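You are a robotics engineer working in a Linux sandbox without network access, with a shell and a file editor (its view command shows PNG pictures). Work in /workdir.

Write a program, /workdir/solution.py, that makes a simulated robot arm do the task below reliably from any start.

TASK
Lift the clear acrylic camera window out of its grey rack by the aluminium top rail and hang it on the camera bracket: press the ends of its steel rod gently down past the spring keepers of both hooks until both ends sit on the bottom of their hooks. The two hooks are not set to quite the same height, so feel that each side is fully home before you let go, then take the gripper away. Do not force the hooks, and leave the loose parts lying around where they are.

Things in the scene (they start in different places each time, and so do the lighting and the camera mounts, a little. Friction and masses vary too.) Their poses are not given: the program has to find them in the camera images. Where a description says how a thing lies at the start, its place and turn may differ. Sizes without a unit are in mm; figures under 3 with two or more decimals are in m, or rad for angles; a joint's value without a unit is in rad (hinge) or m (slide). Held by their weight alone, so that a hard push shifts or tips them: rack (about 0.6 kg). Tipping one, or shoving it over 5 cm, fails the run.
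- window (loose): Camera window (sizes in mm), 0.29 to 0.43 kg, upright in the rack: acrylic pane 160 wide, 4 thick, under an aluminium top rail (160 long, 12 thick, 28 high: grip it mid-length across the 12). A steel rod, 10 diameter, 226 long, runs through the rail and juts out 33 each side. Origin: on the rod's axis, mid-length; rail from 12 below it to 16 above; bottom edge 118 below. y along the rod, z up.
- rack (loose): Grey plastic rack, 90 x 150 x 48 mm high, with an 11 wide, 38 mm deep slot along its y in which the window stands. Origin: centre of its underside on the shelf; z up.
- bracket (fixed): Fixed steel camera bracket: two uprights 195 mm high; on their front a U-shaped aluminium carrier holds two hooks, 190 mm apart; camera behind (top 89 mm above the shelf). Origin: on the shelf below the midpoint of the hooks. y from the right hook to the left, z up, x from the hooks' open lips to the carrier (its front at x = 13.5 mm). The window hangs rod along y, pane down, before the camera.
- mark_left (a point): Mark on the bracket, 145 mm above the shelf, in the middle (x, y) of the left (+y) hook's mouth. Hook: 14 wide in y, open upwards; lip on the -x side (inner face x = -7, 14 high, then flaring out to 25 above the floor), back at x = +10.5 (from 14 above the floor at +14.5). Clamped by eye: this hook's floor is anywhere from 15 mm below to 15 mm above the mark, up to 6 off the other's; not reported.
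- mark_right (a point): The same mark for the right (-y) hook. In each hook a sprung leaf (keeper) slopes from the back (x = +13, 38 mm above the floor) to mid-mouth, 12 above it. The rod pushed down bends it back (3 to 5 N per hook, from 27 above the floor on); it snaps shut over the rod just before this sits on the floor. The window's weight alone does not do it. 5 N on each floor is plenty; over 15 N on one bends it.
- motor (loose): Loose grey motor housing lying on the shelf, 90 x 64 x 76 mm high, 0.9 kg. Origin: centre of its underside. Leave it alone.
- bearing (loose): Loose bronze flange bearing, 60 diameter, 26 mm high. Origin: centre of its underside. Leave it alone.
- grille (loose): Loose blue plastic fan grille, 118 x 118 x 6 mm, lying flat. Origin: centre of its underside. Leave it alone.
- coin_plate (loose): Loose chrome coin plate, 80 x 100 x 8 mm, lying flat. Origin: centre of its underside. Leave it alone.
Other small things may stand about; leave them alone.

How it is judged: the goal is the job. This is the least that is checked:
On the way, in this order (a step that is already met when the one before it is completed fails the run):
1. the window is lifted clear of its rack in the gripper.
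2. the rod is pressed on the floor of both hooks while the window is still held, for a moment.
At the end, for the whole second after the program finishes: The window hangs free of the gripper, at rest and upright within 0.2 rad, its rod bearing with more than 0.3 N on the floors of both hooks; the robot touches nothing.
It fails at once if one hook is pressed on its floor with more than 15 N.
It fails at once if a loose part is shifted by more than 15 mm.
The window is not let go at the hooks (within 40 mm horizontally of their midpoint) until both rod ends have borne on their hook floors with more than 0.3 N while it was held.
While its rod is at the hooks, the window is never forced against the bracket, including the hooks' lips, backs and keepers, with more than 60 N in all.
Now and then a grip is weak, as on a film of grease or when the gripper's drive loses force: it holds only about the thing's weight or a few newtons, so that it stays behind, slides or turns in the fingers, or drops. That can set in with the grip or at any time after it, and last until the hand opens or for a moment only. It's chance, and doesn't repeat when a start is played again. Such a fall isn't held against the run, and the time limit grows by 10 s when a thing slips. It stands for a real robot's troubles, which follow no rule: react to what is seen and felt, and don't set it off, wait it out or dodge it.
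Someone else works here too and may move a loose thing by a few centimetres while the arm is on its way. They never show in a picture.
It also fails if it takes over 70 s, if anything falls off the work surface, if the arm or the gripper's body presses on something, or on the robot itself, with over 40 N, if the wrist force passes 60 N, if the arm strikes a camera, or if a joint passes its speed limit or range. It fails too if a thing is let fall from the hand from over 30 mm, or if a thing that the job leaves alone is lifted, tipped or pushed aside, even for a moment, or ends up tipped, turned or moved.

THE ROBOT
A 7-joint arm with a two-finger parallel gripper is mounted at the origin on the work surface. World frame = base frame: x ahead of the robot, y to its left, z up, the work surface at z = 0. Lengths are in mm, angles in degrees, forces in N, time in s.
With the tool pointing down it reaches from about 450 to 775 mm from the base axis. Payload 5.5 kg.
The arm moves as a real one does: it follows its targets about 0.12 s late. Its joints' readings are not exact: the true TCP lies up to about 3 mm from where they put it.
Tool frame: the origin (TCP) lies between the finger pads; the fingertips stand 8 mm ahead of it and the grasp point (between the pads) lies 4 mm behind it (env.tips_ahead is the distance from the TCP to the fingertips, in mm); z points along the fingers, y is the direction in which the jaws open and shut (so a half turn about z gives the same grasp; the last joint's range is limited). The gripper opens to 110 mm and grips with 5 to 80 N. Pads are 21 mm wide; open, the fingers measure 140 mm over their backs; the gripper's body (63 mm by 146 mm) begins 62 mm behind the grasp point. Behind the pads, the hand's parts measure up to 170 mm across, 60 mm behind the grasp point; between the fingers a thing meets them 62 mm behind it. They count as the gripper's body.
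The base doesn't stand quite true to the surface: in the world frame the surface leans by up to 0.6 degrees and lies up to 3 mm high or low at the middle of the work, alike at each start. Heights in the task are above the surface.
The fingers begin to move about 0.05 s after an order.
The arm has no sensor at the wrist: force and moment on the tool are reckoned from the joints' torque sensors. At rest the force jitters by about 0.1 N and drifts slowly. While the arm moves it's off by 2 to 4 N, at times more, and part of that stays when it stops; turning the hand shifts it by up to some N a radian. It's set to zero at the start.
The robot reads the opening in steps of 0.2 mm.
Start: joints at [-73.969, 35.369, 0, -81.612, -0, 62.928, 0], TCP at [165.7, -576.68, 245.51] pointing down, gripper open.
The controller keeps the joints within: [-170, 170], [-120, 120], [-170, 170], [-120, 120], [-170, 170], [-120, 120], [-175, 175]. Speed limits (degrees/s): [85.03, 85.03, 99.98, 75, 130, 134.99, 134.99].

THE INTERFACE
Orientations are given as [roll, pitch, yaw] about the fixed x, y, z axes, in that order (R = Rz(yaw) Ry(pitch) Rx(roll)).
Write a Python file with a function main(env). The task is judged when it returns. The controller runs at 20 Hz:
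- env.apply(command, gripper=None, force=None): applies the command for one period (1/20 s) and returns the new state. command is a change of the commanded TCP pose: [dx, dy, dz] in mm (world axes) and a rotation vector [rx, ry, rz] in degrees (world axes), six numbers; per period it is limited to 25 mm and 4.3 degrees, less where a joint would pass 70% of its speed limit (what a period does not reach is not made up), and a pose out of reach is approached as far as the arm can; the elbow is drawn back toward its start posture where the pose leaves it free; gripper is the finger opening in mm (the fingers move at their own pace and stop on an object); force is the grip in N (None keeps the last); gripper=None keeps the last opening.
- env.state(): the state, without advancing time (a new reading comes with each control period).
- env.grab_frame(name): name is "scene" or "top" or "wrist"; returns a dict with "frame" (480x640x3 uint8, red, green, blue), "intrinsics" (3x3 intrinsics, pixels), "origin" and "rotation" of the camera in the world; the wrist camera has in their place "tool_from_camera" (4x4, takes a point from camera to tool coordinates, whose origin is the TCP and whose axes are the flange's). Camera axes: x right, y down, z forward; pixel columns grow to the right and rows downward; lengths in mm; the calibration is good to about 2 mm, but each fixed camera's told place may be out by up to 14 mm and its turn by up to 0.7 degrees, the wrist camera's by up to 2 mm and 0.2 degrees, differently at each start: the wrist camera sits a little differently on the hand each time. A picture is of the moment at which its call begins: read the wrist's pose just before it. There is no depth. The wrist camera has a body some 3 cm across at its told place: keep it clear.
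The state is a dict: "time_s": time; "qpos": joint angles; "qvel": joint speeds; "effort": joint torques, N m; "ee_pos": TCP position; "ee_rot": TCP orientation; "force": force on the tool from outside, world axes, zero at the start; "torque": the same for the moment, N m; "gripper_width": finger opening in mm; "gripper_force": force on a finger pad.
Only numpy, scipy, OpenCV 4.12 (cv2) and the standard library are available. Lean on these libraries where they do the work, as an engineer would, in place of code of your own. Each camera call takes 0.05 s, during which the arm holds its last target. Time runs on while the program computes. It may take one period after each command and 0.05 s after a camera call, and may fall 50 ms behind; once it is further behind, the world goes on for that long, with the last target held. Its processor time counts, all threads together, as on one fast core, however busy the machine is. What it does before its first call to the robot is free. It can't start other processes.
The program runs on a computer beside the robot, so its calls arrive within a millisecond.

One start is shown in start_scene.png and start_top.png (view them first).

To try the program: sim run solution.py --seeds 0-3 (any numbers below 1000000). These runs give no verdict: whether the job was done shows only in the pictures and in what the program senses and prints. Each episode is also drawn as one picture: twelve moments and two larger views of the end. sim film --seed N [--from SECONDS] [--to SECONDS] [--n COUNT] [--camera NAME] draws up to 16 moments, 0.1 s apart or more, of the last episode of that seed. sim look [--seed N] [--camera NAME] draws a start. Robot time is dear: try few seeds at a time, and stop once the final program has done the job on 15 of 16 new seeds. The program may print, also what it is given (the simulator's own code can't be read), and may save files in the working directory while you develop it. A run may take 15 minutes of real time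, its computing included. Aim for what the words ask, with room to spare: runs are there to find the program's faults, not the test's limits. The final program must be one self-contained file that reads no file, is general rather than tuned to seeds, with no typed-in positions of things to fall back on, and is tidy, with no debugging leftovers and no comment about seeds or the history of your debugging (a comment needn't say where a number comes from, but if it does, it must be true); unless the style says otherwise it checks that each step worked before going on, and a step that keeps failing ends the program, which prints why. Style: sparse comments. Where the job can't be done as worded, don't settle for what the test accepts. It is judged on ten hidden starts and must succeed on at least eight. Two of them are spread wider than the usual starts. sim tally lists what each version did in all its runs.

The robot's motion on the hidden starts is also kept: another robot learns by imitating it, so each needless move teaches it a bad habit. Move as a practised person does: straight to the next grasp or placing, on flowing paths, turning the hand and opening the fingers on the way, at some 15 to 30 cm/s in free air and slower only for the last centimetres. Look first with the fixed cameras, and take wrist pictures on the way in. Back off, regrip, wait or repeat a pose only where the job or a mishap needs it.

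View /workdir/start_scene.png

View /workdir/start_top.png

```bash
cd /workdir; ls -la; sim --help; sim run --help; sim look --help; sim film --help; nproc; python3 -V
```

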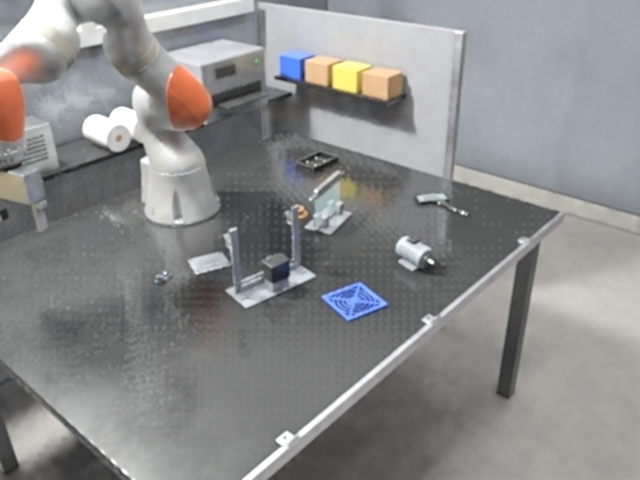

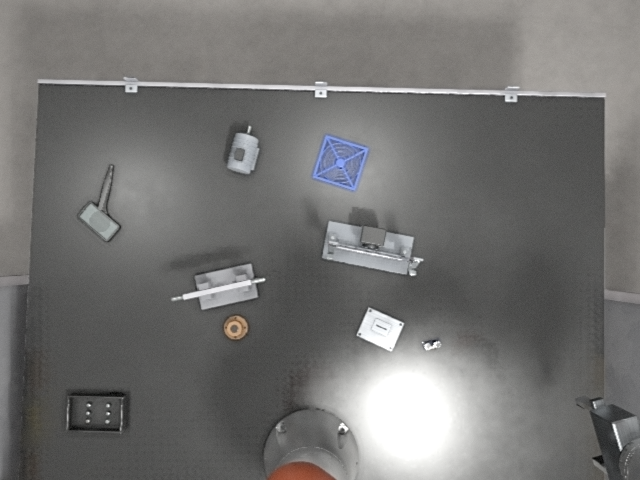

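```text
total 744
drwxr-xr-x  3 agent agent   4096 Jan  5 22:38 .
drwxr-xr-x 23 root  root    4096 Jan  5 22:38 ..
drwxr-xr-x  2 agent agent   4096 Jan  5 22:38 pics
-rw-r--r--  1 agent agent 376124 Jan  1  1970 start_scene.png
-rw-r--r--  1 agent agent 370164 Jan  1  1970 start_top.png
usage: sim [-h] {run,look,film,tally} ...

positional arguments:
  {run,look,film,tally}

options:
  -h, --help            show this help message and exit
usage: sim run [-h] [--seeds SEEDS] [--film] program

positional arguments:
  program

options:
  -h, --help     show this help message and exit
  --seeds SEEDS
  --film
usage: sim look [-h] [--seed SEED] [--camera CAMERA]

options:
  -h, --help       show this help message and exit
  --seed SEED
  --camera CAMERA
usage: sim film [-h] [--seed SEED] [--from START] [--to STOP] [--n N]
                [--camera CAMERA]

options:
  -h, --help       show this help message and exit
  --seed SEED
  --from START
  --to STOP
  --n N
  --camera CAMERA
4
Python 3.13.15
```

```bash
cd /workdir; mkdir -p d; cat > cap.py <<'E'
import pickle, numpy as np, time
def main(env):
    o={n:env.grab_frame(n) for n in ("top","scene","wrist")}
    o['state']=env.state()
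    for n in ("top","scene","wrist"):
        print(n,{k:np.round(v,3).tolist() for k,v in o[n].items() if k!='frame'})
    print(o['state'], [a for a in dir(env) if not a.startswith('_')])
    pickle.dump(o,open('d/cap_%d.pkl'%int(abs(o['top']['origin'][0]*1000)),'wb'))
E
sim run cap.py --seeds 0-1; ls d pics; for s in 2 3; do sim look --seed $s; done; sim look --seed 2 --camera top; ls pics
```

```text
seed 0: ran (1.45 s)
  peaks (forces smoothed over 0.04 s; joint_speed as a share of its limit): {'wrist_N': 0.03, 'joint_speed': 0.0}
  printed:
    top {'intrinsics': [[480.011, 0.0, 316.723], [0.0, 480.011, 236.572], [0.0, 0.0, 1.0]], 'origin': [486.331, -6.251, 1262.314], 'rotation': [-175.759, -0.046, -89.689]}
    scene {'intrinsics': [[649.234, 0.0, 312.139], [0.0, 649.234, 237.137], [0.0, 0.0, 1.0]], 'origin': [1589.644, -1163.454, 956.311], 'rotation': [-118.416, -0.641, 42.077]}
    wrist {'intrinsics': [[391.092, 0.0, 316.92], [0.0, 391.092, 240.227], [0.0, 0.0, 1.0]], 'tool_from_camera': [[0.0, 0.965, 0.261, -65.953], [-1.0, 0.001, -0.001, 3.51], [-0.001, -0.261, 0.965, -128.967], [0.0, 0.0, 0.0, 1.0]]}
    {'time_s': 0.15, 'qpos': array([-7.39689515e+01,  3.53688848e+01, -5.40341374e-05, -8.16124241e+01,
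            6.67412406e-05,  6.29280742e+01, -8.33796286e-05]), 'qvel': array([ 0.02197457,  0.01848622, -0.03208029,  0.00702308,  0.05063556,
            0.0118781 , -0.00067332]), 'effort': array([-5.18565722e-01, -6.03846182e+01, -7.83997110e-01,  2.45932342e+01,
           -6.83959117e-01,  4.19445623e-02, -2.78112613e-02]), 'ee_pos': array([ 165.69737964, -576.67669009,  245.50617038]), 'ee_rot': array([1.79999972e+02, 9.06169035e-02, 1.06031057e+02]), 'force': array([-0.01886295,  0.08570948, -0.05514158]), 'torque': array([ 0.00176103, -0.00996459, -0.00214274]), 'gripper_force': 0.0, 'gripper_width': 110.594} ['Unreachable', 'apply', 'grab_frame', 'state', 'tips_ahead']
seed 1: ran (1.45 s)
  peaks (forces smoothed over 0.04 s; joint_speed as a share of its limit): {'wrist_N': 0.03, 'joint_speed': 0.0}
  printed:
    top {'intrinsics': [[480.011, 0.0, 316.723], [0.0, 480.011, 236.572], [0.0, 0.0, 1.0]], 'origin': [476.028, 17.386, 1237.694], 'rotation': [-175.583, -1.274, -89.172]}
    scene {'intrinsics': [[649.234, 0.0, 312.139], [0.0, 649.234, 237.137], [0.0, 0.0, 1.0]], 'origin': [1577.325, -1140.387, 948.915], 'rotation': [-119.788, 0.477, 41.159]}
    wrist {'intrinsics': [[391.092, 0.0, 316.92], [0.0, 391.092, 240.227], [0.0, 0.0, 1.0]], 'tool_from_camera': [[0.0, 0.965, 0.261, -65.953], [-1.0, 0.001, -0.001, 3.512], [-0.001, -0.261, 0.965, -128.968], [0.0, 0.0, 0.0, 1.0]]}
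    {'time_s': 0.15, 'qpos': array([-7.39687506e+01,  3.53688034e+01, -2.26977189e-04, -8.16115114e+01,
           -2.98879403e-05,  6.29280570e+01, -3.08930174e-04]), 'qvel': array([-0.01373157,  0.00907359, -0.03563301, -0.03749977, -0.00313145,
           -0.0091668 ,  0.00505796]), 'effort': array([-5.47380264e-01, -6.03907746e+01, -7.58913118e-01,  2.46173306e+01,
           -6.65191090e-01,  5.33484484e-02, -4.44272364e-03]), 'ee_pos': array([ 165.69947021, -576.6839183 ,  245.51270794]), 'ee_rot': array([-1.79999841e+02,  9.16281422e-02,  1.06031387e+02]), 'force': array([ 0.06496675, -0.00658744, -0.00117959]), 'torque': array([-0.00176297, -0.00400371, -0.00599442]), 'gripper_force': 0.0, 'gripper_width': 110.594} ['Unreachable', 'apply', 'grab_frame', 'state', 'tips_ahead']
2 run
d:
cap_476028.pkl
cap_486331.pkl

pics:
picture: /workdir/pics/look_1.png
picture: /workdir/pics/look_2.png
picture: /workdir/pics/look_3.png
look_1.png
look_2.png
look_3.png
```

```bash
cd /workdir; for s in 3 4 5 6 7 8 9 10 11 12 13; do sim look --seed $s --camera top; done; python3 -c "
import cv2,numpy as np
im=[cv2.imread(f'pics/look_{i}.png') for i in range(3,15)]
print(im[0].shape, cv2.imread('pics/look_1.png').shape)
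cv2.imwrite('m.png',np.vstack([np.hstack(im[i:i+3]) for i in range(0,12,3)]))"
```

View /workdir/m.png

```text
picture: /workdir/pics/look_4.png
picture: /workdir/pics/look_5.png
picture: /workdir/pics/look_6.png
picture: /workdir/pics/look_7.png
picture: /workdir/pics/look_8.png
picture: /workdir/pics/look_9.png
picture: /workdir/pics/look_10.png
picture: /workdir/pics/look_11.png
picture: /workdir/pics/look_12.png
picture: /workdir/pics/look_13.png
picture: /workdir/pics/look_14.png
(480, 640, 3) (480, 640, 3)
```

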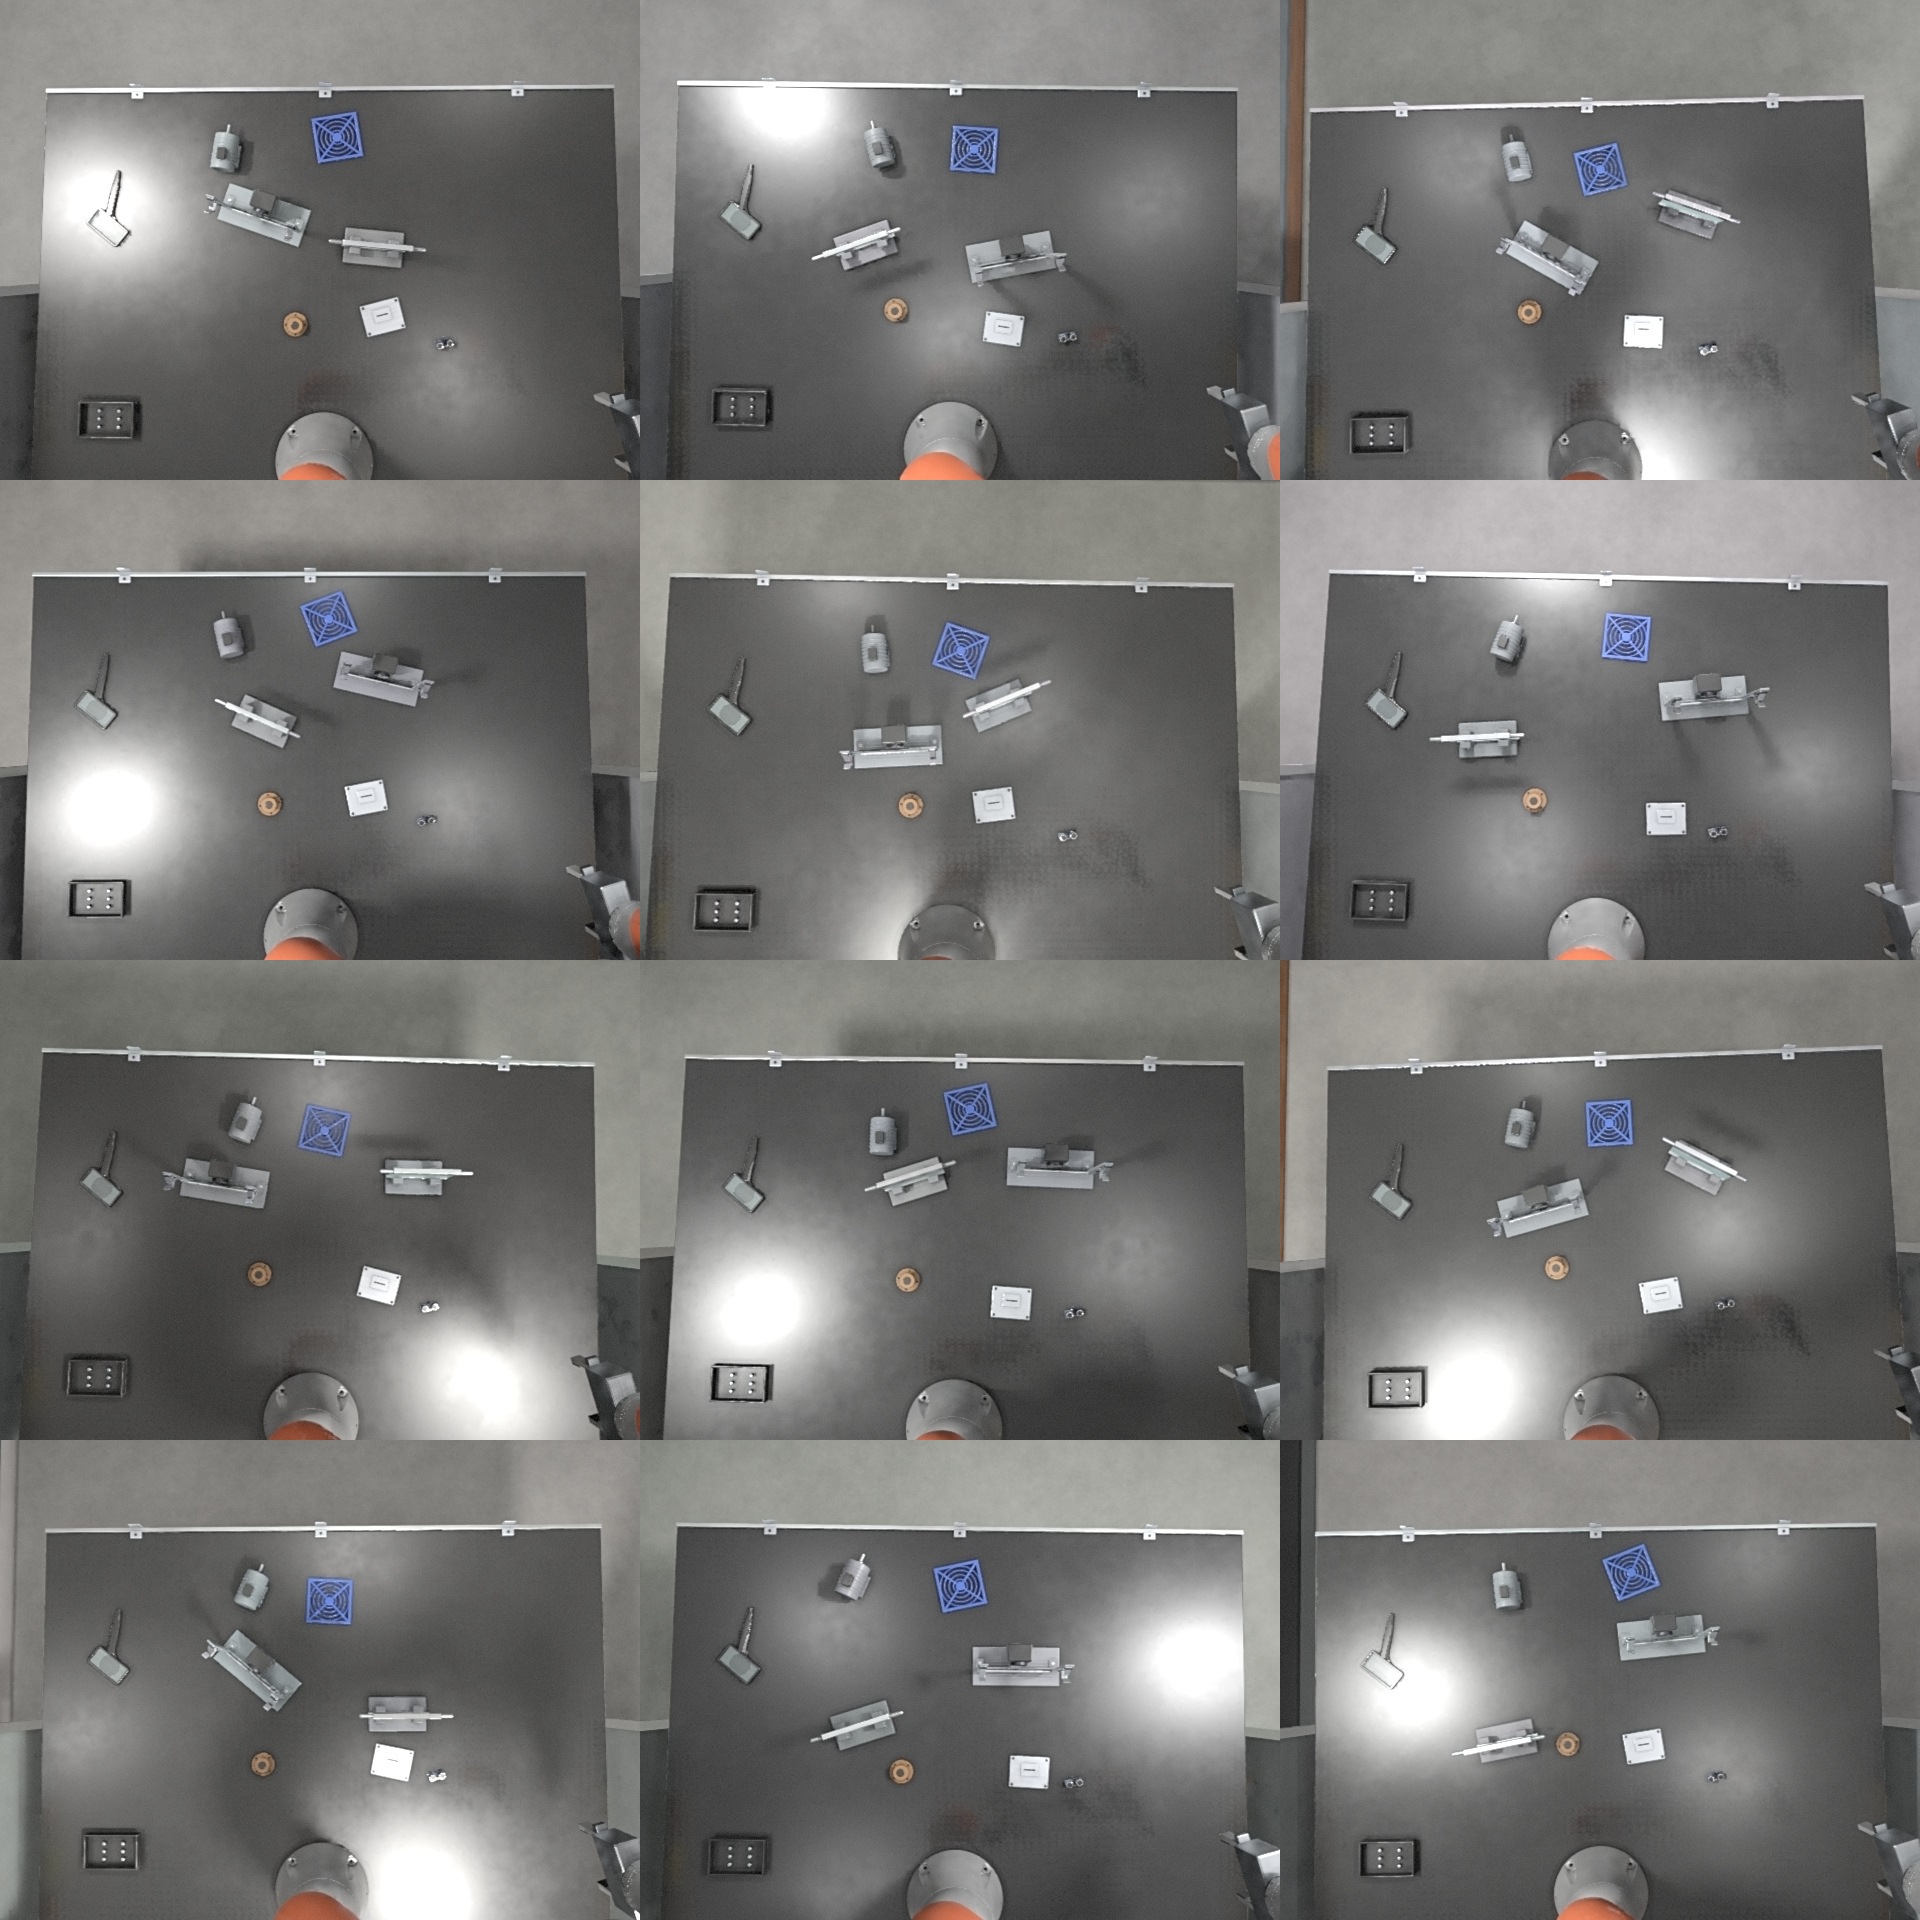

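```bash
cd /workdir; cat > u.py <<'E'
import pickle,cv2,numpy as np
from scipy.spatial.transform import Rotation as Ro
def rot(r): return Ro.from_euler('xyz',r,degrees=True).as_matrix()
def cam(f): return np.array(f['intrinsics']),rot(f['rotation']),np.array(f['origin'])
def back(c,uv,z):
    K,R,o=c; d=R@np.linalg.solve(K,[*uv,1]); return o+d*(z-o[2])/d[2]
E
python3 -c "
from u import *
r=[]
for n in ('486331','476028'):
    o=pickle.load(open(f'd/cap_{n}.pkl','rb'))
    r.append(np.hstack([cv2.resize(o['top']['frame'][110:350,160:480],None,fx=3,fy=3,interpolation=cv2.INTER_CUBIC),cv2.resize(o['scene']['frame'][130:370,160:480],None,fx=3,fy=3,interpolation=cv2.INTER_CUBIC)]))
cv2.imwrite('m.png',np.vstack(r)[...,::-1])"
```

View /workdir/m.png

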